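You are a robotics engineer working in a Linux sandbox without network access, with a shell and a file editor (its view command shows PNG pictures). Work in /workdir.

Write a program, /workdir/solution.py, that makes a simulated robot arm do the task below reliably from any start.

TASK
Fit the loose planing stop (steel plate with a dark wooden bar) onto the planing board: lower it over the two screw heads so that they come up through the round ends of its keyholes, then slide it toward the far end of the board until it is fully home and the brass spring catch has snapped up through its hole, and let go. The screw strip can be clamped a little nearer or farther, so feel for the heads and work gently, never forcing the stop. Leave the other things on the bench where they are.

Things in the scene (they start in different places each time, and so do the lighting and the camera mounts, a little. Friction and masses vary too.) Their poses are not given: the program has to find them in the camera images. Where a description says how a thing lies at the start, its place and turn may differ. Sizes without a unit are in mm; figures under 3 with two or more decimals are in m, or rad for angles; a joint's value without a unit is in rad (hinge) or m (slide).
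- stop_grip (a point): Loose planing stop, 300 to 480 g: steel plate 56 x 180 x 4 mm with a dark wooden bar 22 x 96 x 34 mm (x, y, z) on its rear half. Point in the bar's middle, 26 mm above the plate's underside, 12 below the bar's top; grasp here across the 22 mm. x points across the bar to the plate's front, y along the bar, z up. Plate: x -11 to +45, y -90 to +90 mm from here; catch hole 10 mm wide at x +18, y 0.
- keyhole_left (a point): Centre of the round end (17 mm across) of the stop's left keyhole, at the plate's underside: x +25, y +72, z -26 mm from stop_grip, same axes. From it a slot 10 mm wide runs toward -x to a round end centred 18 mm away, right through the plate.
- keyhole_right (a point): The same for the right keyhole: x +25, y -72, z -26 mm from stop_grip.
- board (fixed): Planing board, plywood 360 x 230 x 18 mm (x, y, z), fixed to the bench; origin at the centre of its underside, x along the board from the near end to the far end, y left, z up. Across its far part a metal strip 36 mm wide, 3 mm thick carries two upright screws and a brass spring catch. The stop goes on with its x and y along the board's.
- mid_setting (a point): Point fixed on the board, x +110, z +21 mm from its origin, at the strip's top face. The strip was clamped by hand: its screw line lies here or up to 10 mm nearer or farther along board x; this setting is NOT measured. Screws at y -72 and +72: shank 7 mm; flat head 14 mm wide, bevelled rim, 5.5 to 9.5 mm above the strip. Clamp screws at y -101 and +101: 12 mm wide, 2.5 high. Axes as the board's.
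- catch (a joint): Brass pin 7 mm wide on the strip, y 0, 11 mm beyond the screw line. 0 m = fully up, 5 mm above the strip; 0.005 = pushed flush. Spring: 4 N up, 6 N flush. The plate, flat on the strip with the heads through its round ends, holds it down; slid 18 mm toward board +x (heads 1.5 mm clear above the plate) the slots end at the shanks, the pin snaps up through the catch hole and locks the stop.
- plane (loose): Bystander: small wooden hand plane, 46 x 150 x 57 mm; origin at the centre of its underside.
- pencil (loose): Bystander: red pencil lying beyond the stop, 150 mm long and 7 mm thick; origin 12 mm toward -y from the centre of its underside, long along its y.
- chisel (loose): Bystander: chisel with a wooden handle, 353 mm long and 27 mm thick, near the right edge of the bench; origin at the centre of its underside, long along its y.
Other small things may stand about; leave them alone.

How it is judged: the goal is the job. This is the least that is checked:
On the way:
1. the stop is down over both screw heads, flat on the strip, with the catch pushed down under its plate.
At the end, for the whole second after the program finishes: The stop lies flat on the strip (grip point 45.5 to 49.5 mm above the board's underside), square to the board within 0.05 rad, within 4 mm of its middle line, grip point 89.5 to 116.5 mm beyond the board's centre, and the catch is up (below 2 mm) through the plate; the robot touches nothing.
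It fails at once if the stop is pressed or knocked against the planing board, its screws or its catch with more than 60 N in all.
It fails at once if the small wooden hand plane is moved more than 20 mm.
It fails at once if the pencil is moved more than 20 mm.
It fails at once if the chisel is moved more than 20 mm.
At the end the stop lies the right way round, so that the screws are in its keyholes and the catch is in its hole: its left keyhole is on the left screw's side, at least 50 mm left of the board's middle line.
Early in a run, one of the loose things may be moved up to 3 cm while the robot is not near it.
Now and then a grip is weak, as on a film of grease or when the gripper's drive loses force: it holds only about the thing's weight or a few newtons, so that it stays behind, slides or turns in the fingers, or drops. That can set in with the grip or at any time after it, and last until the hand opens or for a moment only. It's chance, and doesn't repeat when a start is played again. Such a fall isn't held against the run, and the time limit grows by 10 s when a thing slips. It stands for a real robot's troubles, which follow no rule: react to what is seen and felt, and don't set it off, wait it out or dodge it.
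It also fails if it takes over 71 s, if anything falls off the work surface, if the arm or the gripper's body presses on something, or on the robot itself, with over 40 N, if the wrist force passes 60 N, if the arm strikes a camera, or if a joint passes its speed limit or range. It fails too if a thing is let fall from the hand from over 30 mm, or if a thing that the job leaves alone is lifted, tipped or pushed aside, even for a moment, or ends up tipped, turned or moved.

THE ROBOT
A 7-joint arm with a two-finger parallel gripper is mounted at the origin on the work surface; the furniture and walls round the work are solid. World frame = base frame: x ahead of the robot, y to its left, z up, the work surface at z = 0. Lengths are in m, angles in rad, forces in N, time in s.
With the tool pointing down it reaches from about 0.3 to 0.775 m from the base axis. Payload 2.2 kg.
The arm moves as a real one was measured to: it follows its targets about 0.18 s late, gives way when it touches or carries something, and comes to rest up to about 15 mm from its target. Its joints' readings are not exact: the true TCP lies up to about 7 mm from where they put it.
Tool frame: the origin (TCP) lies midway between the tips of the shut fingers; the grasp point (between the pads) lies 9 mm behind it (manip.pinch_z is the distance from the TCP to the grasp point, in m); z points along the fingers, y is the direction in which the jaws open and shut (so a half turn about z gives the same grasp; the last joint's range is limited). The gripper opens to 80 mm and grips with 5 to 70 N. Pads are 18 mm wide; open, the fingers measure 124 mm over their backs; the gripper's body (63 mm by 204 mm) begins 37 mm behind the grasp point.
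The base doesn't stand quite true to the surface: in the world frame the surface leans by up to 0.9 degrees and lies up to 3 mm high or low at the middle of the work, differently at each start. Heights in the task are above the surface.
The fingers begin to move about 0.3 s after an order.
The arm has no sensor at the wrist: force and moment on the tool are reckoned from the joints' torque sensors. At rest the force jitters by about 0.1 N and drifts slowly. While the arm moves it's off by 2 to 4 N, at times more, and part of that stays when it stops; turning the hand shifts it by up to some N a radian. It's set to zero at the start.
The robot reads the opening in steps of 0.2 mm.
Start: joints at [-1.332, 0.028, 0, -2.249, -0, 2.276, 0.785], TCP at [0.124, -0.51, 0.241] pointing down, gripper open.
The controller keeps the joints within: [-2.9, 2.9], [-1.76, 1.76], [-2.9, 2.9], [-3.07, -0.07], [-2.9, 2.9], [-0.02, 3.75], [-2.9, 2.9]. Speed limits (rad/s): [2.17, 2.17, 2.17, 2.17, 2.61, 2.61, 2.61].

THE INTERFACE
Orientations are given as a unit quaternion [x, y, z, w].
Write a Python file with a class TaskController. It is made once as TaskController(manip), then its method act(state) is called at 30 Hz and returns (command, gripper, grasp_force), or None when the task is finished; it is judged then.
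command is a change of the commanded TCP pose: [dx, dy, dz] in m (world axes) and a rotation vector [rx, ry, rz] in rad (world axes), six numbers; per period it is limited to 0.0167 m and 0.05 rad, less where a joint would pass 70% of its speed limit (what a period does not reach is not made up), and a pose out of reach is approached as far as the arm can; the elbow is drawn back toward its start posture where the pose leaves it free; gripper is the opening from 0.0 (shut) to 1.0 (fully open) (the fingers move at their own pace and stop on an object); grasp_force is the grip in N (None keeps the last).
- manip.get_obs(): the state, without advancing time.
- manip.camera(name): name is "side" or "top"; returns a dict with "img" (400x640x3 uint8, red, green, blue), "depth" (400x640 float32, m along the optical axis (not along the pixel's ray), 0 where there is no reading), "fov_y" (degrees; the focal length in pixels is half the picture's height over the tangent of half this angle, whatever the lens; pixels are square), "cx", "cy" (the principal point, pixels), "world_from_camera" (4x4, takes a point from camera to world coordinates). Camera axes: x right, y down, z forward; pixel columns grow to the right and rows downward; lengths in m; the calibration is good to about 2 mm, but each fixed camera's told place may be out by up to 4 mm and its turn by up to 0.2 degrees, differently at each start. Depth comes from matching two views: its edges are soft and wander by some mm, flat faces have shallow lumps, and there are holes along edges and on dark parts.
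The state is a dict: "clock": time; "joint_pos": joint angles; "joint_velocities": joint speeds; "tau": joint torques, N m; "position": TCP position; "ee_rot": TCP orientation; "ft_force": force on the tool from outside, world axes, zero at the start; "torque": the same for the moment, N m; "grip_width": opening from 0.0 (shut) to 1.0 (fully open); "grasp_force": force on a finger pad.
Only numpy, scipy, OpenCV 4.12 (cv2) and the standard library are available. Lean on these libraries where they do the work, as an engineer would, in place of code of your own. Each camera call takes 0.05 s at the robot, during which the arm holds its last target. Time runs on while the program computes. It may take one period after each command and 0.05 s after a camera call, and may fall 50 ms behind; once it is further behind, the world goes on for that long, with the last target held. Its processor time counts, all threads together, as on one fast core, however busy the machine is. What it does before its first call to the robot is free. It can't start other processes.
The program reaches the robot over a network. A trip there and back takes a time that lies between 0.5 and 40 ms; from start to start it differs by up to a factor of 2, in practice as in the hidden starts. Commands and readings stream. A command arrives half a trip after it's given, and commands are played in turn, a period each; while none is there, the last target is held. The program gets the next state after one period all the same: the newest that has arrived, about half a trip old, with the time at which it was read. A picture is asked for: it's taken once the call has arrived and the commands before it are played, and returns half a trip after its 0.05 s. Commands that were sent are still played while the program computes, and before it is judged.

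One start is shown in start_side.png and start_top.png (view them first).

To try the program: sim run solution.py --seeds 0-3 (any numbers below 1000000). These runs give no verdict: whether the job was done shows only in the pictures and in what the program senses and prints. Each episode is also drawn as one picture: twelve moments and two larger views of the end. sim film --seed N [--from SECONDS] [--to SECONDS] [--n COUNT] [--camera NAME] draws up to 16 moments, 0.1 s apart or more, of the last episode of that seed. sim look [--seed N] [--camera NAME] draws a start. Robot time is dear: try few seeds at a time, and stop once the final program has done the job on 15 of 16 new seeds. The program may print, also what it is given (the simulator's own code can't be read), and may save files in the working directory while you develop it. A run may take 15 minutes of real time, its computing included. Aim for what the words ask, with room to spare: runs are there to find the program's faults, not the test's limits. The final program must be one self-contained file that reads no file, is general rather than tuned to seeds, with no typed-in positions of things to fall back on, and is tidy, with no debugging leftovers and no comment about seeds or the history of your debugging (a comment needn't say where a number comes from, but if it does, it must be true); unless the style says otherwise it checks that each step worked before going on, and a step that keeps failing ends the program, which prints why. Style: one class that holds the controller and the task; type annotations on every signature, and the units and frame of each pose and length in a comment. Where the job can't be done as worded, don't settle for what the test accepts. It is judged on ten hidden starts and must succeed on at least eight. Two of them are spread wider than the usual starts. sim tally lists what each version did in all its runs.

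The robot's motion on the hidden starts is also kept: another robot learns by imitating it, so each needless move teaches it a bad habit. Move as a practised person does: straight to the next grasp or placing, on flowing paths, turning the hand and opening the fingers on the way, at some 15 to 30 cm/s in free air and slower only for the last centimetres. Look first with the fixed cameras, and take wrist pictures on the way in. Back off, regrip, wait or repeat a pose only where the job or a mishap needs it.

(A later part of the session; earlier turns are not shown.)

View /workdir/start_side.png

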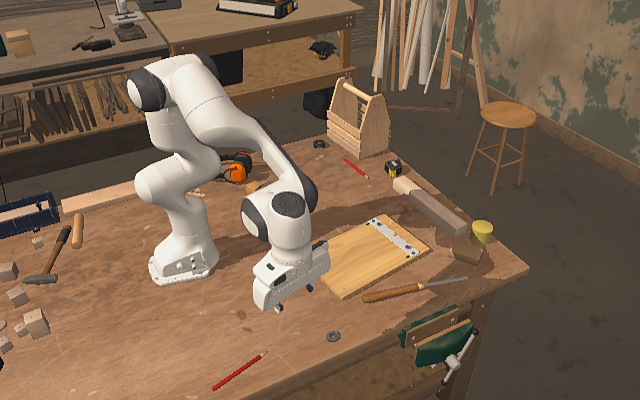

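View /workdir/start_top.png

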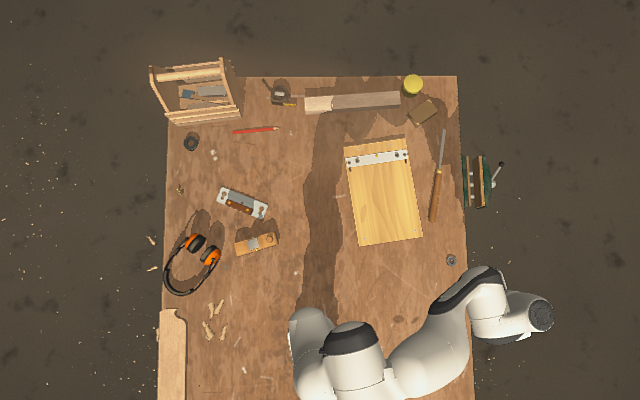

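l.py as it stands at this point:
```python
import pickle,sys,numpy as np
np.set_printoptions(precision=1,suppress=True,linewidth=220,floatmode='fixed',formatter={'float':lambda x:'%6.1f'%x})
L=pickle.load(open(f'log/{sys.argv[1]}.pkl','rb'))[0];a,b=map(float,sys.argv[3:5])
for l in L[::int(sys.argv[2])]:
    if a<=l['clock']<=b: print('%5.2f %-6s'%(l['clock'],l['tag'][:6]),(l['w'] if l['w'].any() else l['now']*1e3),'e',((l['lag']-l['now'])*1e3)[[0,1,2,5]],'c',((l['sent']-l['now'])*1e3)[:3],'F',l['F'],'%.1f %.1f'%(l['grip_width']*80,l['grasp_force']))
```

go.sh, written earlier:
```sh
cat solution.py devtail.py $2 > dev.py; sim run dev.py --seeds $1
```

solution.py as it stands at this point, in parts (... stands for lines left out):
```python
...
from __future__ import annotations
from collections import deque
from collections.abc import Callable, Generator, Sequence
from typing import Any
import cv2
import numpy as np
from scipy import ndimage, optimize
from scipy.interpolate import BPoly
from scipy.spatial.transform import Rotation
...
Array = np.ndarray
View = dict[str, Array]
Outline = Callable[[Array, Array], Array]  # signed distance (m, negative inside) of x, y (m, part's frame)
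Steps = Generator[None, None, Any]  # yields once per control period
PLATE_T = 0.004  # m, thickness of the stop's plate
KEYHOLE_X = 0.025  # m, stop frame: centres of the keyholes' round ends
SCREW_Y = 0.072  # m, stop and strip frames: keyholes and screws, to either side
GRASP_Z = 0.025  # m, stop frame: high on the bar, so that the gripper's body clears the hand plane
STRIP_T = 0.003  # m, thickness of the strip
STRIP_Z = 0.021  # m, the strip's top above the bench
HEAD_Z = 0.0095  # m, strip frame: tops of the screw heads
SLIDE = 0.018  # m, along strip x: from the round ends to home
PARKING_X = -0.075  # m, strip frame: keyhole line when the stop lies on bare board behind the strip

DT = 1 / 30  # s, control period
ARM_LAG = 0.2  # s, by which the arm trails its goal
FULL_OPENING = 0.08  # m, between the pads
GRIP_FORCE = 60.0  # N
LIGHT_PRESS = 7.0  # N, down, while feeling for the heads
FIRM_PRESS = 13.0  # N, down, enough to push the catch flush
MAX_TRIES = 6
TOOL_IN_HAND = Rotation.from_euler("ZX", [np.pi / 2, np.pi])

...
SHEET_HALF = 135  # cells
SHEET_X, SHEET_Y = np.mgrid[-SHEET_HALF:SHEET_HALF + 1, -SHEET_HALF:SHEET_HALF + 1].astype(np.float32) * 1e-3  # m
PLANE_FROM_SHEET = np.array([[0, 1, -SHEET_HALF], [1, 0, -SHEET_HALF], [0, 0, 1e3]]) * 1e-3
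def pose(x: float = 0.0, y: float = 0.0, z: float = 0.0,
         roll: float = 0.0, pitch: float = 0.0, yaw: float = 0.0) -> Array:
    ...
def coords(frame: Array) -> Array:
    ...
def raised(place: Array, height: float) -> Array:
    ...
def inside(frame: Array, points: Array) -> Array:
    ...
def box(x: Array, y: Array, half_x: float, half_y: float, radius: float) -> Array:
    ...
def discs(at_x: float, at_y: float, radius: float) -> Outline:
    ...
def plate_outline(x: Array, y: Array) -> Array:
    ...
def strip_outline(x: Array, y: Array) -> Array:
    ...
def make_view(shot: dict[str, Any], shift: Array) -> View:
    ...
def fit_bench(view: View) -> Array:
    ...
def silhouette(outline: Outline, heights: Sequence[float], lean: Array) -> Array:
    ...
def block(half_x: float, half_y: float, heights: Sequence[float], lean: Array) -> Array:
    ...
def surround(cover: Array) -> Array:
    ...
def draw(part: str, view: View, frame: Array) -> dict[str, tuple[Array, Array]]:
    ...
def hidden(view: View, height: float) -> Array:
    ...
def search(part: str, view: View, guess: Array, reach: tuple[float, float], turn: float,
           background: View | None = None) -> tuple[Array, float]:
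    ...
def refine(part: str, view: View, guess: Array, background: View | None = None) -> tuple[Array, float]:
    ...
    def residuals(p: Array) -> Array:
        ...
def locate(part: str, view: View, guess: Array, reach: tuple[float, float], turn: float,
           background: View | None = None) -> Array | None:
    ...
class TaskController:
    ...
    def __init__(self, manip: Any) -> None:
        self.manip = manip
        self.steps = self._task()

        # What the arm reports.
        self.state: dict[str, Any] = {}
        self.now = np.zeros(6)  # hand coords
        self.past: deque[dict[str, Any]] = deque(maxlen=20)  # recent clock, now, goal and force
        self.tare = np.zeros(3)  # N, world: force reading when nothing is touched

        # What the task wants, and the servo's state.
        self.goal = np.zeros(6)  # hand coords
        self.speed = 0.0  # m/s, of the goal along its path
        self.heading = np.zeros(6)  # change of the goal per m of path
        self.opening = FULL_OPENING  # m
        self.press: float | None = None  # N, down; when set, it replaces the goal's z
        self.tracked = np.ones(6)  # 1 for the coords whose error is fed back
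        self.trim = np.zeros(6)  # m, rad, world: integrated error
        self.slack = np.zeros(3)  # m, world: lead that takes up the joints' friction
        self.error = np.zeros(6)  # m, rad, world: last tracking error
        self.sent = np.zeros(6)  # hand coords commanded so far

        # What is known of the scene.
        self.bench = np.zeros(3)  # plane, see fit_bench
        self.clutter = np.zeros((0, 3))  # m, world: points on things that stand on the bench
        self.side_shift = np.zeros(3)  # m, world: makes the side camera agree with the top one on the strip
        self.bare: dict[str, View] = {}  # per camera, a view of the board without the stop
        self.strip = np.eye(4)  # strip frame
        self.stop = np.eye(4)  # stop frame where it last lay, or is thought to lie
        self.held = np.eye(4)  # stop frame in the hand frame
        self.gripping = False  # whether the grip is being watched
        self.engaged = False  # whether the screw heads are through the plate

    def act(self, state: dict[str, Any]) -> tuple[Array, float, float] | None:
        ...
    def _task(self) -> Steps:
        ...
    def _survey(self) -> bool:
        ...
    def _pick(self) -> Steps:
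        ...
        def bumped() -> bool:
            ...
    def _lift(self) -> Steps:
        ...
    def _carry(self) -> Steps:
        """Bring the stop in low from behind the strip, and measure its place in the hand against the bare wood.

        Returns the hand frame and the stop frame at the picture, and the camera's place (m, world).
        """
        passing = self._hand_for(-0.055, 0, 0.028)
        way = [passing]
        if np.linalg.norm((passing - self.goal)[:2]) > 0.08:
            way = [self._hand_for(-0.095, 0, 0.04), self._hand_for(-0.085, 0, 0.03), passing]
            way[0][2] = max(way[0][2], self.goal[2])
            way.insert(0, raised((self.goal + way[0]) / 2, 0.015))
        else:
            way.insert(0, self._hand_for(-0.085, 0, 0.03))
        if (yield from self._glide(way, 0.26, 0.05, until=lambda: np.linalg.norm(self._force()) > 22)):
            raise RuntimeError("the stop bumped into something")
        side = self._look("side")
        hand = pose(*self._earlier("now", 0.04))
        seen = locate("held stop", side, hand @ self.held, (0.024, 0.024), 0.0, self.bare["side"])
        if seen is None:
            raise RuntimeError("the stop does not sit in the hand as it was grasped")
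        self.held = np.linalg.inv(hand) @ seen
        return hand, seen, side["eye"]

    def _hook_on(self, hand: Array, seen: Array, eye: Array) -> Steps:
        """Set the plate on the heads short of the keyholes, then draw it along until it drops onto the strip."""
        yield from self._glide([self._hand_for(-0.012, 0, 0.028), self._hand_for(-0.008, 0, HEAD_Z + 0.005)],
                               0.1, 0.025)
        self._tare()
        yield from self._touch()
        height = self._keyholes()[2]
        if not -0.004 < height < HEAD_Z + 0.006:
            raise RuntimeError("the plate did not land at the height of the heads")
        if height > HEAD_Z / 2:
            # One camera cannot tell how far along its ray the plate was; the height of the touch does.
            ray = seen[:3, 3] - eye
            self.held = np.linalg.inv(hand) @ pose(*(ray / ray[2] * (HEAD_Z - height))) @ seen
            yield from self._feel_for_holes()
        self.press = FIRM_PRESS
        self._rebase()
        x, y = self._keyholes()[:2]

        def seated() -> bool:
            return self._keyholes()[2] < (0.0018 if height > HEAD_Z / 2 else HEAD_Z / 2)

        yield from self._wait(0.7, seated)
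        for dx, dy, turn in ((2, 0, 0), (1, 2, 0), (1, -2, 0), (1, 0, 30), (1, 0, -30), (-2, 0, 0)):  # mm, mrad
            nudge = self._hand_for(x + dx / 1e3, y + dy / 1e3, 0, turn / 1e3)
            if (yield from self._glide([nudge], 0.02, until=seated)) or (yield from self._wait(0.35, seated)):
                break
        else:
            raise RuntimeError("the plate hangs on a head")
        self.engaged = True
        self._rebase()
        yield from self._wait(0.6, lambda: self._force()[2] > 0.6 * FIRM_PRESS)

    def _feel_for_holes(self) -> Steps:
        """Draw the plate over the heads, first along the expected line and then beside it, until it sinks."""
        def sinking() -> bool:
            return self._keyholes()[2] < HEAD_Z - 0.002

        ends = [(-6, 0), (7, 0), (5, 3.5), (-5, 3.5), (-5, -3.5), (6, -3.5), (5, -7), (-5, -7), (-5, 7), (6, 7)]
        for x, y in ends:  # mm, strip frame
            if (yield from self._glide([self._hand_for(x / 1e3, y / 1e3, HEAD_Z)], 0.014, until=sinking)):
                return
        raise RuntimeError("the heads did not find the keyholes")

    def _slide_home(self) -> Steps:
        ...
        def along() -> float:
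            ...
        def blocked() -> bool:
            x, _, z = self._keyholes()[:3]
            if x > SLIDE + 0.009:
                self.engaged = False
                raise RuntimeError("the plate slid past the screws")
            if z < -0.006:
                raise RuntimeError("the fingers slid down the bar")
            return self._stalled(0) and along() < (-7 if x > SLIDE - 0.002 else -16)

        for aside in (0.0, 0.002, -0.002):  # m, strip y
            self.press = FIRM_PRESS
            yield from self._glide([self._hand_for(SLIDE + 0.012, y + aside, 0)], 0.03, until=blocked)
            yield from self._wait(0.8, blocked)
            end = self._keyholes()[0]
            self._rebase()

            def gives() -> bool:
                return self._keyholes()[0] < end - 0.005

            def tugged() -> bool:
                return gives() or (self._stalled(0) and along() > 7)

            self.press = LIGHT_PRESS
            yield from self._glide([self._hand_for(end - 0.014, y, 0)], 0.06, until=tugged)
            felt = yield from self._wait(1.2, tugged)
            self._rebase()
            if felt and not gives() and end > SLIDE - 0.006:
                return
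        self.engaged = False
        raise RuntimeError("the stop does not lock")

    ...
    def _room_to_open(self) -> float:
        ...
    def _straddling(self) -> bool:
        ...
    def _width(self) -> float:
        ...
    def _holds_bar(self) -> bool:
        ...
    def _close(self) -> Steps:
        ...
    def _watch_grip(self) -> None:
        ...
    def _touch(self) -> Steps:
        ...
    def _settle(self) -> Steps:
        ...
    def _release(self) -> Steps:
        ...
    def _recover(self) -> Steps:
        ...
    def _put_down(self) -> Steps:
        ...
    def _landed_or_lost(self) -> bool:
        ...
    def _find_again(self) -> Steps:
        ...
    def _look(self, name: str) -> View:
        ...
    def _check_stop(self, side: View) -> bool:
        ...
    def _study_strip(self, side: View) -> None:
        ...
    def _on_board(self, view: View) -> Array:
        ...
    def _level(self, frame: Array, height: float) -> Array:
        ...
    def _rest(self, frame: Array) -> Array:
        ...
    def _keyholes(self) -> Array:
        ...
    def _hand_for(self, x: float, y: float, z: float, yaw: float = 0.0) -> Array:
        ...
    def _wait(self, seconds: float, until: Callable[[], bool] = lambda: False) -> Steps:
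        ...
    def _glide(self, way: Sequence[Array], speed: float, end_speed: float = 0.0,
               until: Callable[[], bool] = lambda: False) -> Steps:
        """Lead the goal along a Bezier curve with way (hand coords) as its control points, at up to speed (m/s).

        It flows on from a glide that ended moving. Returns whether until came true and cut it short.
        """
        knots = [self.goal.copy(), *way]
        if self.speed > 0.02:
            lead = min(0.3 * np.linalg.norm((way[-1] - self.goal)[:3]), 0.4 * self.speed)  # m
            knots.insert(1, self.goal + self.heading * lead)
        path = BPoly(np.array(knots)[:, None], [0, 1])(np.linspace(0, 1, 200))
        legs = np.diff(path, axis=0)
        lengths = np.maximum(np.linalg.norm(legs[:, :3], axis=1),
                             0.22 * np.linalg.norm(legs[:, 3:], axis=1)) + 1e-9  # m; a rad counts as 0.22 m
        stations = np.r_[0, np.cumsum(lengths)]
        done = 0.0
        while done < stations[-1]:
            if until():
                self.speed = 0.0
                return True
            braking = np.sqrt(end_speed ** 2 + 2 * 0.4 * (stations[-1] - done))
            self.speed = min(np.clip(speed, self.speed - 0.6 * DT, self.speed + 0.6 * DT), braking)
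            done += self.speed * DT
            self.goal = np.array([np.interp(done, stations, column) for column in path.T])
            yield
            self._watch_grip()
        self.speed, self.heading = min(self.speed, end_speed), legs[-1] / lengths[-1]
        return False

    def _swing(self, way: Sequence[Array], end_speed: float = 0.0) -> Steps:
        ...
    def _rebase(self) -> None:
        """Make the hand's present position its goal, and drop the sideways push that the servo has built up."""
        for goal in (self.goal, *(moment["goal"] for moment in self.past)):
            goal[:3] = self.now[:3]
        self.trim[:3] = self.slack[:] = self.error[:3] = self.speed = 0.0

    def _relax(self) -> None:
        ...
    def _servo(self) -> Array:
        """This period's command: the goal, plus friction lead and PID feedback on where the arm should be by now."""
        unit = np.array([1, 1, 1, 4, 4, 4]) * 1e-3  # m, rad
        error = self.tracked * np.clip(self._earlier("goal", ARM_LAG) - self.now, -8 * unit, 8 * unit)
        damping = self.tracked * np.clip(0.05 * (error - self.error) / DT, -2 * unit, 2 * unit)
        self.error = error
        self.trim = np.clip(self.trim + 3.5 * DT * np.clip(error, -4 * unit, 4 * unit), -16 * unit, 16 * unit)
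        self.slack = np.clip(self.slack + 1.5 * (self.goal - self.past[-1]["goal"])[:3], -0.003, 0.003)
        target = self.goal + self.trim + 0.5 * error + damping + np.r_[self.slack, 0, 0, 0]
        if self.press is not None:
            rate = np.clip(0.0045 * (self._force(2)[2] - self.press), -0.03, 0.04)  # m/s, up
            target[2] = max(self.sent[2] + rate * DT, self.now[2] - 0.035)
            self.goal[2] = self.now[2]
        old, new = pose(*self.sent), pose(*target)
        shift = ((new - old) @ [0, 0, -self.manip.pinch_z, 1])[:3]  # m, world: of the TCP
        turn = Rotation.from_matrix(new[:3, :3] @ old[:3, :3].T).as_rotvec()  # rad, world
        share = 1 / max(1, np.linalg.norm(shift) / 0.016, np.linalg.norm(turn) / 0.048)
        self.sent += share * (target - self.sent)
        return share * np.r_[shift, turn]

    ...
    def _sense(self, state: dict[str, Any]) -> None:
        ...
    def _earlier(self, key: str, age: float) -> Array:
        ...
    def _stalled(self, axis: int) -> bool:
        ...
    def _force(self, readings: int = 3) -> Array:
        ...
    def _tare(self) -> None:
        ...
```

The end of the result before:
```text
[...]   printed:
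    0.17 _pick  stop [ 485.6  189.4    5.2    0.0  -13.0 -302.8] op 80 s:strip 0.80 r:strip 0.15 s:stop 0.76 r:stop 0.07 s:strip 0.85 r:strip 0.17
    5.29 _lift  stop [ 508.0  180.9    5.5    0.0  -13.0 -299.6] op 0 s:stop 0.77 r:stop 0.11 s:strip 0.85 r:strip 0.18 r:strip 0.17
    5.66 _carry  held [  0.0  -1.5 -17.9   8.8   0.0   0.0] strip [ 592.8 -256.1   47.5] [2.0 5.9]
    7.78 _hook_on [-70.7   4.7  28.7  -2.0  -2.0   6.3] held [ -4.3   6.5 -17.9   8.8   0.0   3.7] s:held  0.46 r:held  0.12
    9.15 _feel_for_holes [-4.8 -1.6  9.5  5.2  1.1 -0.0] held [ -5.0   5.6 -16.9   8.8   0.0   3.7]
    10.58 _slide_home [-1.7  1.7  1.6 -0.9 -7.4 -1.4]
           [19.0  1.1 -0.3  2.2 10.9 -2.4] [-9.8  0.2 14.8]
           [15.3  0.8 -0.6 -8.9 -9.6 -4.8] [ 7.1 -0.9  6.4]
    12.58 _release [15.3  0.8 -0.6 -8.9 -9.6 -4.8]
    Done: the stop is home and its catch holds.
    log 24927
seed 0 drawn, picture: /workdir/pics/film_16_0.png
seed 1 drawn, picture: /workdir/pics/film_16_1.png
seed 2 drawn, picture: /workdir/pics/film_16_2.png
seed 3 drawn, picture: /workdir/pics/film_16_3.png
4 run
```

```bash
cd /workdir; python3 l.py 25264 3 3 15
```

View /workdir/pics/film_16_2.png

```text
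 3.04 _pick  [ 465.1   55.2  184.2   11.0   -6.7 -990.0] e [   5.3    1.1   -1.4    2.9] c [  26.3   72.3  -21.0] F [  -2.8    0.1    0.4] 56.0 0.0
 3.14 _pick  [ 472.0   84.0  178.5   11.8   -5.5 -903.1] e [   4.8    1.1   -1.1    1.6] c [  25.1   72.6  -22.6] F [   0.3    1.7   -1.2] 56.0 0.0
 3.24 _pick  [ 478.2  112.6  172.5   11.8   -4.4 -816.9] e [   4.1    1.4   -1.1    0.2] c [  23.4   73.4  -25.3] F [  -0.5    1.0   -0.0] 56.0 0.0
 3.34 _pick  [ 483.9  141.0  166.1   11.6   -3.8 -732.2] e [   3.1    1.7   -1.4   -0.4] c [  21.1   73.4  -29.0] F [  -0.1    1.5    0.4] 56.0 0.0
 3.44 _pick  [ 488.6  169.9  158.8   13.0   -3.2 -649.1] e [   2.3    1.6   -1.8   -0.6] c [  18.7   68.2  -32.6] F [  -3.6    0.8   -0.7] 56.0 0.0
 3.54 _pick  [ 491.9  199.1  150.3   15.8   -1.7 -569.1] e [   2.1    0.7   -2.2    0.3] c [  17.2   57.4  -36.0] F [  -2.3    2.0    0.2] 56.0 0.0
 3.64 _pick  [ 494.1  225.7  140.3   18.4    0.8 -498.2] e [   1.9   -0.8   -2.2    0.4] c [  15.8   42.7  -37.8] F [  -3.2    2.1    1.6] 56.0 0.0
 3.74 _pick  [ 495.8  247.1  128.8   19.1    3.3 -439.8] e [   1.2   -1.8   -1.3   -1.2] c [  13.9   27.5  -37.4] F [  -3.8    3.0    1.9] 56.0 0.0
 3.84 _pick  [ 497.4  262.2  116.1   19.0    5.5 -397.3] e [   0.1   -1.9    0.1   -2.1] c [  11.8   13.7  -32.8] F [  -2.5    3.2    1.3] 56.0 0.0
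 4.04 _pick  [ 499.4  274.7   91.6   17.8    8.8 -359.8] e [  -1.8   -2.4    3.0   -6.9] c [   9.3    0.4  -12.2] F [   2.1   -1.6   -0.9] 56.0 0.0
 4.14 _pick  [ 500.1  275.3   85.0   17.2   10.0 -355.8] e [  -2.6   -2.8    7.0  -10.4] c [  12.3    2.8   -9.9] F [   0.1   -1.5    0.2] 56.0 0.0
 4.24 _pick  [ 501.5  274.3   82.2   15.8    6.0 -357.2] e [  -3.8   -1.7    7.1   -8.9] c [  14.3    8.7  -17.2] F [  -1.0    0.2    1.0] 56.0 0.0
 4.34 _pick  [ 504.0  274.3   80.0   12.9    0.8 -357.3] e [  -3.0    1.1   -0.3   -8.1] c [  15.0   12.7  -29.5] F [   1.9   -0.4    0.4] 56.0 0.0
 4.44 _pick  [ 507.0  276.8   75.8   11.0   -2.9 -354.7] e [   0.1    3.2   -3.9  -10.4] c [  14.2   11.7  -38.3] F [   1.0    0.9    2.1] 56.0 0.0
 4.54 _pick  [ 509.5  280.6   66.6   11.0   -3.7 -351.5] e [   0.9    1.9   -4.8  -13.7] c [  10.9    6.7  -39.2] F [  -0.1   -0.7    2.9] 56.0 0.0
 4.64 _pick  [ 511.5  283.4   53.4   11.4   -1.9 -350.0] e [  -0.1   -0.0   -2.6  -15.1] c [   8.2    3.5  -29.7] F [   1.1   -1.0   -0.4] 56.0 0.0
 4.74 _pick  [ 512.3  283.9   39.3   11.4    0.4 -350.6] e [  -0.7   -0.3    1.0  -14.5] c [   7.2    3.7  -13.9] F [   1.3    0.7   -1.2] 56.0 0.0
 4.84 _pick  [-134.7  384.1    0.6   -2.6    1.4 -106.6] e [  -1.0    0.5    5.0  -13.5] c [   6.5    5.1   -0.4] F [   0.3   -0.4   -0.6] 56.0 0.0
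 4.94 _pick  [-133.9  384.0   -3.5   -3.8   -1.1 -106.3] e [  -1.7    0.8    7.6  -13.7] c [   4.6    5.4    5.8] F [   0.2   -1.5   -0.7] 56.0 0.0
 5.04 _pick  [-133.0  385.4   -2.8   -2.8   -3.6 -109.2] e [  -3.0   -0.3    6.9  -10.8] c [   1.6    2.9    4.6] F [  -0.1   -0.5   -1.3] 56.0 0.0
 5.14 _pick  [-133.8  386.9   -1.9    0.4   -3.8 -113.2] e [  -3.9   -2.2    5.9   -4.4] c [   2.9    2.0    0.7] F [   0.4   -1.5   -0.7] 55.3 0.0
 5.24 _pick  [-134.1  387.3   -1.9    0.1   -3.6 -117.8] e [  -3.7   -2.7    5.9    0.2] c [   3.0    1.5    0.7] F [  -0.7   -1.3   -0.3] 47.5 0.0
 5.34 _pick  [-134.2  387.0   -2.4   -2.1   -4.2 -120.9] e [  -3.6   -2.6    6.5    3.3] c [   3.1    1.7    1.3] F [  -0.6   -1.2   -0.1] 37.8 0.0
 5.44 _pick  [-134.2  386.9   -2.8   -3.2   -4.7 -124.8] e [  -3.6   -2.5    6.9    7.2] c [   3.2    1.7    1.7] F [  -1.4    0.1    0.4] 28.1 0.0
 5.54 _lift  [-134.5  383.2  -20.8   -0.8   -5.9 -128.0] e [  -3.8   -2.8    7.0   10.4] c [  -1.3   -2.2    9.4] F [  -0.9    0.3   -0.8] 21.6 59.8
 5.64 _lift  [-134.4  383.3  -20.9   -1.2   -6.4 -129.7] e [  -3.9   -2.9    7.0   12.1] c [  -1.0   -1.5   19.9] F [  -0.8    0.4    0.9] 21.6 59.8
 5.74 _lift  [-134.2  383.9  -20.2    2.3   -3.8 -125.9] e [  -4.2   -3.2    6.3    8.4] c [  -2.9   -3.1   31.6] F [   0.5   -0.5   -3.9] 21.6 59.7
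 5.84 _lift  [-133.0  385.0  -16.8    8.0   -3.8 -123.6] e [  -5.6   -3.8    6.9    6.0] c [  -7.2   -5.4   48.2] F [   0.1   -0.5   -5.0] 21.6 59.7
 5.94 _carry [-131.0  385.7   -8.6    9.3   -4.9 -122.4] e [  -7.6   -3.9    8.7    4.8] c [ -12.8  -15.2   56.8] F [   1.4    1.6   -5.9] 21.6 59.7
 6.04 _carry [-129.6  385.5    5.8    5.9   -4.8 -121.2] e [  -8.9   -3.2   10.3    3.6] c [ -21.4  -34.8   55.7] F [   1.0    1.7   -7.4] 21.6 59.7
 6.14 _carry [-129.2  382.6   24.5    3.9   -5.4 -117.8] e [  -8.6   -0.7    7.3    0.5] c [ -27.2  -55.4   41.8] F [   3.3    1.4   -5.6] 21.6 59.7
 6.24 _carry [-130.1  371.9   42.7    3.3   -5.4 -111.6] e [  -7.0   -4.3    3.8   -1.4] c [ -27.0  -76.5   24.1] F [   3.5    1.6   -5.8] 21.6 59.7
 6.34 _carry [-130.1  350.8   55.3    0.3   -4.3 -106.0] e [  -5.2   -8.1   -1.9    0.5] c [ -25.8  -83.4    8.7] F [   0.1    3.3   -4.2] 21.6 59.7
 6.44 _carry [-128.2  320.0   60.2   -9.0    3.5 -100.2] e [  -3.2   -3.4   -4.2    2.5] c [ -23.9  -75.3    0.9] F [   0.2    0.2   -3.3] 21.6 59.7
 6.54 _carry [-124.7  286.6   59.3  -13.1   10.6  -95.1] e [  -1.9    4.2   -2.6    5.4] c [ -23.3  -63.4   -0.2] F [   2.4    0.9   -2.8] 21.6 59.7
 6.64 _carry [-121.9  257.4   55.2   -8.4   11.0  -88.3] e [  -0.9    7.6    1.3    6.6] c [ -21.7  -57.9    2.6] F [   1.9    2.0   -4.0] 21.6 59.7
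 6.74 _carry [-121.1  232.7   50.4   -4.7   10.5  -78.3] e [   1.2    6.2    5.0    4.4] c [ -17.8  -60.8    8.2] F [   3.1    1.2   -4.1] 21.6 59.7
 6.84 _carry [-120.6  210.3   47.1   -3.4   10.7  -67.2] e [   3.0    2.6    6.8    1.3] c [ -14.2  -65.5   10.4] F [   1.4    0.9   -5.7] 21.6 59.7
 6.94 _carry [-117.8  186.8   46.3   -0.9    9.2  -58.1] e [   3.1    0.5    5.8   -0.0] c [ -13.6  -66.9    8.3] F [   0.4    2.4   -5.0] 21.6 59.7
 7.04 _carry [-113.1  161.0   46.8    1.5    5.6  -50.8] e [   2.0    1.3    3.2    0.6] c [ -14.2  -64.3    5.0] F [   1.2    2.4   -4.9] 21.6 59.7
 7.14 _carry [-108.6  134.2   46.6    2.1    2.7  -43.5] e [   1.5    2.8    1.3    1.2] c [ -13.0  -61.3    2.9] F [   2.5    3.0   -4.5] 21.6 59.7
 7.24 _carry [-105.2  108.5   44.8    2.0    2.1  -35.5] e [   2.1    2.9    0.6    1.0] c [  -9.6  -60.9    2.1] F [   0.1    1.1   -5.2] 21.6 59.7
 7.34 _carry [-102.2   84.2   43.0    2.4    2.0  -27.0] e [   3.0    1.6   -0.2    0.3] c [  -4.1  -60.0    0.2] F [   0.1    2.8   -5.9] 21.6 59.7
 7.44 _carry [ -98.4   60.4   42.6    2.8    0.2  -18.6] e [   3.8    0.1   -2.7   -0.4] c [   6.2  -54.9   -5.0] F [   0.3    0.7   -5.5] 21.6 59.7
 7.54 _carry [ -94.5   37.0   42.7    2.6   -2.9  -11.6] e [   5.6   -0.5   -5.8   -0.1] c [  19.9  -43.9  -10.4] F [   0.0   -0.8   -5.3] 21.6 59.7
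 7.64 _carry [ -90.4   16.7   41.2    1.6   -4.4   -5.4] e [   8.3   -0.1   -7.2   -0.3] c [  32.0  -27.7  -11.5] F [  -1.0    0.1   -5.1] 21.6 59.7
 7.74 _hook_ [ -74.4   -1.4   35.1    0.7  -12.2    7.0] e [   7.9    1.3   -5.8   -3.0] c [  25.6   -3.6   -3.8] F [   1.4   -1.1   -3.6] 21.6 59.7
 7.93 _hook_ [ -64.5   -2.1   31.1    1.0  -14.7    9.9] e [   6.4    1.9   -2.7   -5.7] c [  25.5   -3.8   -0.1] F [   1.3   -0.9   -3.9] 21.6 59.7
 8.03 _hook_ [ -59.0   -1.6   27.9    1.3   -9.1   10.4] e [   1.3    2.7    0.3   -6.3] c [  26.8   -3.8    2.9] F [   0.9    0.9   -5.6] 21.6 59.7
 8.13 _hook_ [ -52.5   -1.3   27.5    1.6   -5.2   10.5] e [   3.3    1.9    0.2   -6.7] c [  35.1   -5.8    0.4] F [  -0.8    0.6   -4.4] 21.6 59.7
 8.23 _hook_ [ -44.3   -1.0   28.8    2.0   -6.0   10.6] e [   4.9    1.0   -1.6   -7.5] c [  37.6   -6.5   -5.2] F [  -2.2    0.4   -4.7] 21.6 59.7
 8.33 _hook_ [ -33.7   -0.6   29.6    2.5   -5.9   10.9] e [   4.2    0.5   -3.4   -8.7] c [  34.3   -6.0  -12.6] F [   1.2   -0.2   -4.9] 21.6 59.7
 8.43 _hook_ [ -22.7   -0.2   28.1    2.9   -4.3   11.0] e [   2.7    0.2   -4.0   -9.8] c [  25.5   -4.2  -15.5] F [   2.7   -0.7   -4.9] 21.6 59.7
 8.53 _hook_ [ -13.4    0.1   23.3    3.2   -2.8   11.0] e [   1.9   -0.1   -3.5  -10.7] c [  17.0   -2.3  -13.6] F [   0.2   -0.2    0.8] 21.6 59.7
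 8.63 _hook_ [  -7.9    0.2   16.2    3.3    0.2   10.9] e [  -0.1    0.2   -1.4  -10.9] c [  10.1   -0.6   -9.5] F [   1.2   -2.0    1.2] 21.6 59.7
 8.73 _hook_ [  -5.5    0.2   10.3    3.3    4.3   10.9] e [  -2.5    0.7   14.8  -10.9] c [   5.8    0.3   -5.1] F [  -2.1    0.0   12.3] 21.6 59.9
 8.83 _hook_ [  -3.1   -0.3   10.7    2.9    1.2   10.2] e [  -4.6    1.7    7.9  -10.2] c [   2.2    2.5   -6.5] F [   2.0   -2.9    3.1] 21.6 59.7
 8.93 _hook_ [  -3.5   -0.7    9.8    2.6    2.7    9.6] e [  -4.1    2.0    1.8   -9.6] c [   1.9    3.4   -7.3] F [   4.0   -3.1    2.3] 21.6 59.8
 9.03 _hook_ [  -3.6   -1.4    8.5    2.0    2.5    8.7] e [  -3.9    2.6    2.3   -8.7] c [   0.8    5.2   -8.6] F [   3.1   -3.3    1.1] 21.6 59.8
 9.13 _hook_ [  -3.2   -1.6    7.1    1.9   -0.5    6.2] e [  -4.2    2.8    3.0   -6.2] c [  -1.4    6.2   -9.3] F [   3.2   -2.8    1.2] 21.6 59.7
 9.23 _hook_ [  -3.2   -1.6    5.4    1.9   -1.9    2.2] e [  -4.2    2.7    3.8   -2.2] c [  -2.7    6.9   -9.4] F [   1.9   -3.5    4.1] 21.6 59.8
 9.33 _hook_ [  -3.1   -1.5    4.8    1.8   -2.5    0.1] e [  -4.3    2.5    2.8   -0.0] c [  -4.1    7.6  -10.1] F [   1.9   -3.8    4.6] 21.6 59.8
 9.43 _hook_ [  -3.4   -1.2    4.1    1.8   -2.1   -2.7] e [  -4.2    2.1    1.7    2.7] c [  -5.3    7.6  -10.4] F [   1.4   -3.6    5.7] 21.6 59.8
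 9.53 _hook_ [  -3.4   -1.0    3.4    1.8   -2.5   -5.0] e [  -4.2    1.9    1.5    5.0] c [  -6.7    8.1  -10.1] F [   0.4   -5.1    6.3] 21.6 59.8
 9.63 _hook_ [  -3.5   -0.9    2.8    1.7   -2.7   -5.0] e [  -4.2    1.8    1.6    5.0] c [  -8.0    8.6   -9.6] F [   0.8   -3.7    7.8] 21.6 59.8
 9.73 _slide [  -3.5   -0.8    2.5    1.7   -2.8   -4.8] e [  -0.0   -0.0    0.0    4.9] c [   4.0   -1.1  -10.7] F [   0.5   -4.0    7.9] 21.6 59.8
 9.83 _slide [  -3.5   -0.9    2.6    1.6   -2.8   -5.0] e [   0.0    0.1   -0.0    5.0] c [   7.5   -2.5  -13.0] F [   0.7   -2.1    8.0] 21.6 59.8
 9.93 _slide [  -2.9   -1.0    2.4    1.6   -3.3   -5.1] e [   0.1    0.1    0.2    5.1] c [  10.5   -4.4  -15.1] F [  -2.0   -1.4    7.9] 21.6 59.8
10.03 _slide [  -1.2   -1.0    1.9    1.6   -4.7   -5.1] e [   1.4   -0.2    0.7    5.1] c [  12.5   -5.1  -16.4] F [  -2.0    0.3   10.5] 21.6 59.8
10.13 _slide [   2.1   -0.9    1.8    1.7   -7.0   -5.1] e [   1.1   -0.2    0.8    5.1] c [  12.0   -5.0  -18.1] F [  -0.4   -0.8    8.6] 21.6 59.8
10.23 _slide [   5.8   -1.0    1.6    1.7   -6.4   -5.3] e [   0.4    0.0    0.5    5.3] c [  11.1   -4.6  -19.4] F [  -1.4   -0.8   10.6] 21.6 59.8
10.33 _slide [   9.5   -1.1    1.4    1.7   -5.1   -5.5] e [  -0.2    0.3    0.4    5.6] c [  10.2   -4.2  -20.5] F [  -0.9    0.6   10.9] 21.6 59.8
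10.43 _slide [  13.3   -1.1    1.3    1.7   -6.1   -5.7] e [  -1.0    0.5    0.3    5.7] c [   8.4   -3.6  -21.1] F [   1.2   -1.7   10.6] 21.6 59.8
10.53 _slide [  16.6   -1.3    1.1    1.6   -5.1   -6.0] e [  -1.3    0.8    0.3    6.0] c [   8.5   -3.1  -20.3] F [  -5.2   -0.9   15.1] 21.6 59.9
10.63 _slide [  17.0   -1.7    1.2    1.3    2.2   -6.6] e [   1.2    0.5   -0.0    6.5] c [  13.3   -3.6  -19.9] F [  -4.9   -0.1   13.4] 21.6 59.9
10.73 _slide [  17.1   -1.7    1.2    1.2    8.2   -6.6] e [   3.8   -0.1   -0.4    6.6] c [  18.3   -4.5  -19.5] F [  -6.4    0.9   14.0] 21.6 59.9
10.83 _slide [  17.4   -1.9    1.3    1.2   14.1   -6.8] e [  -0.1    0.1   -0.1    6.8] c [  -5.1    1.7  -17.3] F [  -9.5   -0.4   15.1] 21.6 60.0
10.93 _slide [  17.4   -1.9    1.3    1.1   20.2   -7.0] e [  -0.3    0.2   -0.2    7.0] c [ -10.9    5.7  -14.0] F [  -7.1   -1.4   12.9] 21.6 60.0
11.03 _slide [  17.3   -2.0    1.2    1.1   17.6   -7.0] e [  -0.7    0.4   -0.0    7.0] c [ -17.2    7.8  -10.3] F [  -4.9   -1.9   15.0] 21.6 60.0
11.13 _slide [  17.1   -1.9    1.1    1.0    7.3   -6.8] e [  -5.4    1.8    0.4    6.7] c [ -22.4    9.7   -6.9] F [  -1.4   -0.9   13.3] 21.6 60.0
11.23 _slide [  16.5   -1.8    1.1    0.8   -3.6   -6.4] e [ -10.2    3.3    0.5    6.4] c [ -22.3   11.0   -4.5] F [   1.4   -1.5   10.9] 21.6 59.9
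11.33 _slide [  14.3   -1.3    1.2    0.7   -7.3   -5.5] e [ -10.4    3.0    0.3    5.5] c [ -21.6    9.6   -2.7] F [   2.1   -2.8   10.1] 21.6 59.8
11.43 _slide [  13.9   -0.8    1.5    0.7  -10.2   -4.7] e [ -10.1    2.5   -0.2    4.7] c [ -22.7   10.3   -3.0] F [   4.3   -3.6    7.1] 21.6 59.8
11.53 _slide [  13.9   -0.8    1.5    0.7  -10.7   -4.7] e [ -10.1    2.5   -0.3    4.7] c [ -24.0   11.3   -3.3] F [   5.5   -4.2    5.7] 21.6 59.8
11.63 _slide [  13.9   -0.8    1.5    0.7  -10.6   -4.6] e [ -10.0    2.5    0.0    4.7] c [ -25.4   12.1   -3.9] F [   6.0   -4.6    5.6] 21.6 59.8
11.73 _relea [ 566.7 -127.1   42.1    8.4  -10.7 -256.3] e [   0.0   -0.0    0.0   -0.0] c [   0.1   -0.0    0.0] F [   6.9   -5.4    5.6] 21.6 59.8
11.83 _relea [ 566.8 -127.1   42.2    8.3  -11.2 -256.3] e [  -0.1   -0.0   -0.1   -0.1] c [  -0.3    0.0   -0.2] F [   5.7   -4.9    5.2] 21.6 59.8
11.93 _relea [ 567.3 -127.4   42.8    8.6   -9.6 -256.6] e [  -0.6    0.3   -0.7    0.3] c [  -1.1    0.5   -1.4] F [   0.3   -2.7    4.4] 21.6 59.8
12.03 _relea [ 567.3 -127.4   43.0    9.2   -7.0 -256.6] e [  -0.6    0.3   -0.9    0.3] c [  -1.2    0.7   -1.8] F [   2.4   -3.2    3.0] 21.6 59.8
12.13 _relea [ 567.3 -127.3   43.0    9.3   -7.0 -256.6] e [  -0.6    0.2   -0.8    0.3] c [  -1.4    0.6   -2.1] F [   1.3   -1.3    3.4] 26.9 0.0
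12.23 _relea [ 567.3 -127.3   43.0    9.3   -7.0 -256.6] e [   0.0    0.0    0.0    0.0] c [   0.0    0.0    1.7] F [   1.3   -1.3    3.6] 36.4 0.0
12.33 _relea [ 567.3 -127.3   43.0    9.3   -7.0 -256.6] e [  -0.0   -0.0   -0.0    0.0] c [   0.0   -0.0    9.7] F [   1.6   -1.4    3.4] 44.4 0.0
12.43 _relea [ 567.4 -127.4   43.3   10.0   -4.4 -256.5] e [  -0.1    0.0   -0.3   -0.0] c [  -0.5    0.1   20.7] F [   0.7   -1.7    2.8] 45.8 0.0
12.53 _relea [ 568.9 -127.6   45.5   10.3   -3.8 -256.4] e [  -1.6    0.3    1.5   -0.1] c [  -3.6    0.6   37.7] F [   0.8   -0.8    2.6] 46.1 0.0
12.63 _relea [ 570.5 -127.9   51.8   10.3   -5.0 -256.3] e [  -3.2    0.6    5.2   -0.3] c [  -6.8    1.2   47.8] F [  -1.2   -1.7    2.4] 46.1 0.0
12.73 _relea [ 572.2 -128.1   64.5   10.7   -5.4 -256.0] e [  -4.9    0.8    8.1   -0.6] c [ -11.0    1.8   45.2] F [   2.2    0.4    1.4] 46.1 0.0
12.83 _relea [ 574.2 -128.4   82.3   11.1   -7.1 -255.6] e [  -7.0    1.1    4.5   -1.0] c [ -15.5    2.6   28.2] F [  -1.6   -1.5    4.7] 46.1 0.0
12.93 _relea [ 575.8 -128.6   99.4   11.1   -9.7 -255.6] e [  -8.5    1.2   -2.6   -0.9] c [ -18.0    3.2    7.4] F [   1.4   -1.4    4.3] 46.1 0.0
13.03 _relea [ 575.1 -128.4  109.3   11.3  -10.7 -256.2] e [  -7.8    1.0   -7.0   -0.3] c [ -18.3    2.9   -5.5] F [   1.6    0.9    1.7] 46.1 0.0
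```

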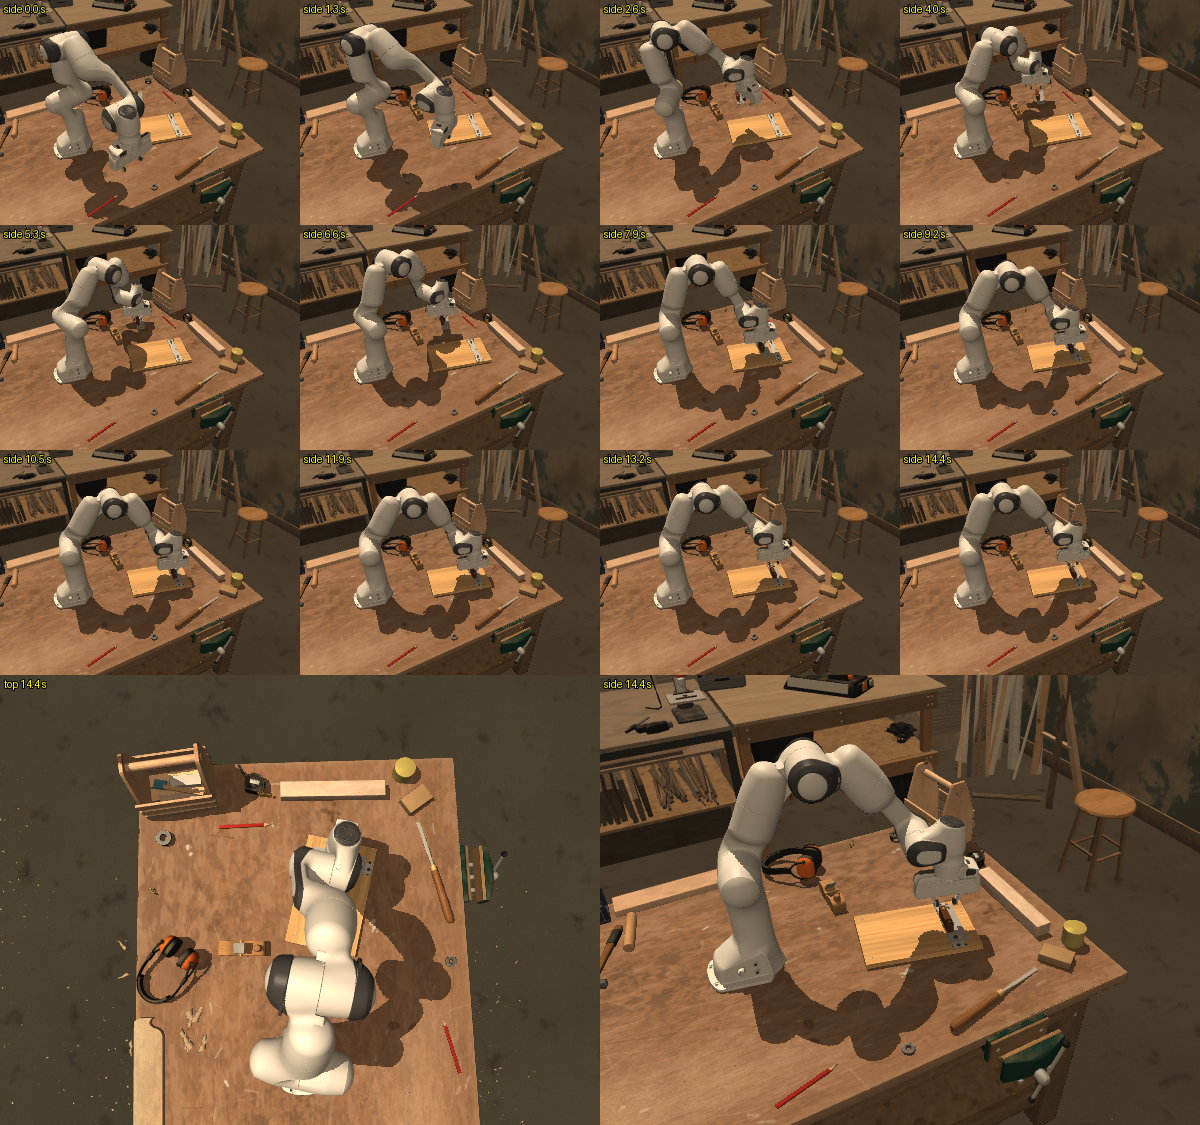

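```bash
cd /workdir; cat > ed.py <<'E'
def sub(a,b,f='solution.py'):
    s=open(f).read();assert s.count(a)==1,(s.count(a),a);open(f,'w').write(s.replace(a,b))
E
python3 - <<'E'
from ed import sub
sub('''            braking = np.sqrt(end_speed ** 2 + 2 * 0.4 * (stations[-1] - done))
''','''            left = stations[-1] - done
            braking = min(np.sqrt(end_speed ** 2 + 2 * 0.35 * left), max(end_speed, 0.02) + 3.5 * left)
''')
sub('''        self.trim = np.clip(self.trim + 3.5 * DT * np.clip(error, -4 * unit, 4 * unit), -16 * unit, 16 * unit)
        self.slack = np.clip(self.slack + 1.5 * (self.goal - self.past[-1]["goal"])[:3], -0.003, 0.003)
        target = self.goal + self.trim + 0.5 * error + damping + np.r_[self.slack, 0, 0, 0]
''','''        pace = np.linalg.norm((self.goal - self._earlier("goal", 0.4))[:3]) / 0.4  # m/s
        gain = 3.5 / (1 + (pace / 0.05) ** 2)  # 1/s; at speed the error is mostly lag, not worth integrating
        self.trim = np.clip(self.trim + gain * DT * np.clip(error, -4 * unit, 4 * unit), -16 * unit, 16 * unit)
        self.slack = np.clip(self.slack + 1.5 * (self.goal - self.past[-1]["goal"]), -FRICTION_LEAD, FRICTION_LEAD)
        target = self.goal + self.trim + self.slack + 0.5 * error + damping
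''')
sub("self.slack = np.zeros(3)  # m, world","self.slack = np.zeros(6)  # m, rad, world")
sub("self.slack[:] =","self.slack[:3] =")
sub("FULL_OPENING = 0.08 ","FRICTION_LEAD = np.array([0.003, 0.002, 0.002, 0, 0, 0.01])  # m, rad, world: command that joint friction absorbs\nFULL_OPENING = 0.08 ")
sub('self._earlier("now", 0.04)','self._earlier("now", 0.05)')
sub("self._hand_for(-0.012, 0, 0.028), self._hand_for(-0.008, 0, HEAD_Z + 0.005)","self._hand_for(-0.013, 0, 0.026), self._hand_for(-0.009, 0, HEAD_Z + 0.005)")
sub("return self._keyholes()[2] < (0.0018 if height > HEAD_Z / 2 else HEAD_Z / 2)","return self._keyholes()[2] < 0.004 and self._force()[2] > 8 and self._stalled(2)")
sub("yield from self._wait(0.7, seated)","yield from self._wait(1.2, seated)")
sub('''        self._rebase()
        yield from self._wait(0.6, lambda: self._force()[2] > 0.6 * FIRM_PRESS)
''','''        self._rebase()
''')
sub('''            if felt and not gives() and end > SLIDE - 0.006:
                return
''','''            if felt and not gives() and end > SLIDE - 0.006:
                yield from self._glide([self._hand_for(end + 0.004, y, 0)], 0.06)  # take up the catch's play again
                yield from self._wait(0.5, lambda: along() < 0)
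                return
''')
sub("ends = [(-6, 0), (7, 0),","ends = [(-7, 0), (7, 0),")
E
sh go.sh 4-9
```

```text
seed 4: ran (15.55 s, 0.16 s of it while the program computed)
  peaks (forces smoothed over 0.04 s; joint_speed as a share of its limit): {'wrist_N': 15.76, 'joint_speed': 0.26}
  printed:
    0.17 _pick  stop [ 507.1  170.3    2.5   -4.9   10.8 -322.2] op 80 s:strip 0.79 r:strip 0.16 s:stop 0.78 r:stop 0.08 s:strip 0.83 r:strip 0.18
    5.35 _lift  stop [ 525.3  166.4    2.3   -4.9   10.8 -323.5] op 0 s:stop 0.80 r:stop 0.11 s:strip 0.84 r:strip 0.17 r:strip 0.17
    5.72 _carry  held [  0.0   1.5 -25.0   7.8   0.0   0.0] strip [ 570.6 -270.2 -252.1] [-3.2  0.7]
    7.81 _hook_on [-76.6   1.7  26.3  -7.0  -0.4   5.6] held [ -9.3   1.4 -25.0   7.8   0.0   3.2] s:held  0.53 r:held  0.11
    9.14 _feel_for_holes [-7.3  0.1  9.5 -0.9 -1.4 10.5] held [ -9.1   1.9 -25.5   7.8   0.0   3.2]
    10.44 _slide_home [-0.3  0.1  0.5  0.0  2.9 -1.3]
           [19.7 -1.2 -0.7  0.4  5.9 -1.6] [-9.0  3.2 15.7]
           [ 16.5  -0.4  -0.6  -2.4 -12.0  -1.3] [ 7.2 -1.6  5.4]
    12.64 _release [17.0 -0.5 -0.3 -0.1  1.5 -3.2]
    Done: the stop is home and its catch holds.
    log 28737
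seed 5: ran (19.66 s, 0.16 s of it while the program computed)
  peaks (forces smoothed over 0.04 s; joint_speed as a share of its limit): {'wrist_N': 24.73, 'joint_speed': 0.31}
  printed:
    0.16 _pick  stop [ 408.3  312.1    6.4   13.0   -0.4 -402.0] op 80 s:strip 0.76 r:strip 0.16 s:stop 0.71 r:stop 0.08 s:strip 0.82 r:strip 0.17
    5.57 _lift  stop [ 408.3  312.1    6.4   13.0   -0.4 -402.0] op 0 s:stop 0.78 r:stop 0.10 s:strip 0.84 r:strip 0.16 r:strip 0.16
    6.20 _carry  held [  0.0   0.5 -24.9   4.7   0.0   0.0] strip [ 653.3 -211.6 -130.1] [-2.9 -5.3]
    8.76 _hook_on [-72.4   4.3  26.9 -12.1   1.0 -12.0] held [ -7.7   5.5 -24.9   4.7   0.0  -3.2] s:held  0.52 r:held  0.12
    10.36 _feel_for_holes [-4.9  3.1  9.5  3.3 -4.1 -0.4] held [ -6.4   8.2 -27.3   4.7   0.0  -3.2]
    11.59 _slide_home [-0.4 -0.1  1.3  7.6  6.6  1.7]
           [19.9  0.3 -1.0  5.7 22.6 17.0] [-16.2   5.1  15.5]
           [ 16.1   1.1  -1.2   3.7 -15.4  13.6] [ 4.4 -1.6  4.8]
           [19.5  1.0 -1.1 11.6 25.8 12.3] [-10.1   1.2  15.1]
           [15.9  1.1 -1.5  3.2 -9.3 11.4] [ 7.0 -1.0  5.5]
    16.76 _release [16.4  1.3 -1.1  6.8  6.4 11.8]
    Done: the stop is home and its catch holds.
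    log 24820
seed 6: ran (16.71 s, 0.2 s of it while the program computed)
  peaks (forces smoothed over 0.04 s; joint_speed as a share of its limit): {'wrist_N': 13.83, 'joint_speed': 0.29}
  printed:
    0.15 _pick  stop [500.1 320.6   5.6  -2.8   9.8 -69.0] op 80 s:strip 0.81 r:strip 0.15 s:stop 0.78 r:stop 0.08 s:strip 0.86 r:strip 0.14
    5.83 _lift  stop [527.2 322.1   5.3  -2.8   9.8 -77.0] op 0 s:stop 0.76 r:stop 0.10 s:strip 0.86 r:strip 0.14 r:strip 0.14
    6.20 _carry  held [  0.0  -0.5 -24.4   3.5   0.0   0.0] strip [ 565.5 -210.0  -78.9] [-3.3 -2.8]
    8.72 _hook_on [-66.6   1.5  26.6  -5.9   2.0   0.4] held [ -0.5   0.9 -24.4   3.5   0.0   2.1] s:held  0.51 r:held  0.10
    10.12 _feel_for_holes [-9.4 -2.3  9.5 -0.2  1.9  4.3] held [ -1.8  -1.7 -21.9   3.5   0.0   2.1]
    11.55 _slide_home [ 0.1  0.7  1.1  4.9 -0.2 -2.7]
           [20.7 -0.5 -0.4  7.4  7.4  0.7] [-7.3  0.7 16.4]
           [17.0  0.3 -0.3  2.6 -8.5  1.5] [ 7.1 -1.5  6.1]
    13.85 _release [18.0  0.9 -0.0  6.2  2.5 -1.9]
    Done: the stop is home and its catch holds.
    log 27299
seed 7: ran (16.3 s, 0.17 s of it while the program computed)
  peaks (forces smoothed over 0.04 s; joint_speed as a share of its limit): {'wrist_N': 16.28, 'joint_speed': 0.29}
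  printed:
    0.16 _pick  stop [408.9 243.8   5.0  10.8 -10.8  30.1] op 80 s:strip 0.81 r:strip 0.14 s:stop 0.74 r:stop 0.11 s:strip 0.83 r:strip 0.18
    5.32 _lift  stop [396.7 238.3   4.8  10.8 -10.8  39.0] op 0 s:stop 0.69 r:stop 0.14 s:strip 0.83 r:strip 0.18 r:strip 0.18
    5.85 _carry  held [  0.0   2.0 -25.0   7.2   0.0   0.0] strip [ 666.0 -226.5 -163.9] [ 5.1 -3.2]
    8.20 _hook_on [-66.8   3.4  25.5 -13.5   1.9 -22.3] held [ -1.2   4.7 -25.0   7.2   0.0   1.1] s:held  0.47 r:held  0.14
    9.50 _feel_for_holes [ -5.6   2.3   9.5   2.7  -3.8 -12.7] held [ -0.7   5.9 -26.0   7.2   0.0   1.1]
    10.77 _slide_home [-0.0  0.6  0.9  7.8  5.2  2.4]
           [20.3  0.5 -1.1  6.9 12.2 15.3] [-7.7  1.2 14.4]
           [ 16.6   1.5  -0.9   2.5 -11.3  18.2] [ 7.0 -0.8  6.4]
    13.40 _release [17.8  1.9 -0.7  5.6 11.2 21.3]
    Done: the stop is home and its catch holds.
    log 26336
seed 8: ran (16.05 s, 0.29 s of it while the program computed)
  peaks (forces smoothed over 0.04 s; joint_speed as a share of its limit): {'wrist_N': 15.16, 'joint_speed': 0.33}
  printed:
    0.17 _pick  stop [537.0 282.2   4.0  -0.2  11.9 172.8] op 80 s:strip 0.77 r:strip 0.16 s:stop 0.77 r:stop 0.08 s:strip 0.81 r:strip 0.17
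    5.85 _lift  stop [552.2 281.9   3.8  -0.2  11.9 173.9] op 0 s:stop 0.69 r:stop 0.10 s:strip 0.81 r:strip 0.16 r:strip 0.16
    6.22 _carry  held [  0.0   0.3 -24.8   4.1   0.0   0.0] strip [545.7 -42.0 175.2] [-0.8  6.3]
    8.07 _hook_on [-74.4   3.5  28.2  -1.4   6.6 -13.0] held [ -5.3   4.0 -24.7   4.1   0.0 -13.0] s:held  0.46 r:held  0.10
    9.44 _feel_for_holes [-8.5  0.0  9.5  1.3  0.8 10.3] held [ -5.4   3.9 -24.6   4.1   0.0 -13.0]
    10.78 _slide_home [-0.5 -0.3 -1.1  1.5 -2.7 -2.5]
           [20.0 -0.6 -3.7  3.2  4.6 -4.8] [-6.6 -2.0 15.6]
           [16.3 -1.4 -3.9  0.2 -7.3 -8.5] [7.2 0.1 6.2]
    13.14 _release [18.8 -1.2 -3.5  4.3  8.1 -7.2]
    Done: the stop is home and its catch holds.
    log 25471
seed 9: ran (18.66 s, 0.33 s of it while the program computed)
  peaks (forces smoothed over 0.04 s; joint_speed as a share of its limit): {'wrist_N': 16.3, 'joint_speed': 0.29}
  printed:
    0.15 _pick  stop [461.6 173.3   1.8  -9.2  13.5  76.0] op 80 s:strip 0.83 r:strip 0.15 s:stop 0.78 r:stop 0.08 s:strip 0.82 r:strip 0.15
    5.40 _lift  stop [479.2 185.1   1.5  -9.2  13.5  75.8] op 0 s:stop 0.75 r:stop 0.09 s:strip 0.84 r:strip 0.15 r:strip 0.15
    Try 1 failed at 5.6 s: the grip is weak.
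    5.60 _recover [100.9 422.0 -20.6   4.4  -4.3 -93.1]
    6.27 _release [100.5 422.0 -22.5  -2.4  -3.8 -91.0]
    6.84 _pick  stop [480.2 186.1   1.4  -9.2  13.5  71.5] op 46 s:stop 0.51 r:stop 0.20
    7.79 _lift  stop [480.2 186.1   1.4  -9.2  13.5  71.5] op 0 s:stop 0.49 r:stop 0.22
    8.29 _carry  held [  0.0  -0.6 -24.8  -2.5   0.0   0.0] strip [ 474.5 -244.6  162.4] [10.5 -1.8]
    10.53 _hook_on [-63.2   1.7  29.4  -6.6   3.3  -4.7] held [  3.6   0.1 -24.8  -2.5   0.0  -3.9] s:held  0.47 r:held  0.08
    12.07 _feel_for_holes [-8.4 -2.6  9.4 -1.3 -6.9  0.2] held [  2.1  -1.9 -22.5  -2.5   0.0  -3.9]
    13.57 _slide_home [-0.6  0.8  0.3  3.8  3.0 -1.5]
           [19.7 -0.2  0.3  1.3  7.5  3.6] [-6.9 -2.0 15.6]
           [16.0 -2.7  0.6 -4.4 -3.9 -5.3] [7.0 1.1 6.0]
    15.80 _release [18.7  0.3  0.8  2.2  2.0 -0.3]
    Done: the stop is home and its catch holds.
    log 25967
seed 4 drawn, picture: /workdir/pics/film_22_4.png
seed 5 drawn, picture: /workdir/pics/film_22_5.png
seed 6 drawn, picture: /workdir/pics/film_22_6.png
seed 7 drawn, picture: /workdir/pics/film_22_7.png
seed 8 drawn, picture: /workdir/pics/film_22_8.png
seed 9 drawn, picture: /workdir/pics/film_22_9.png
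6 run
```

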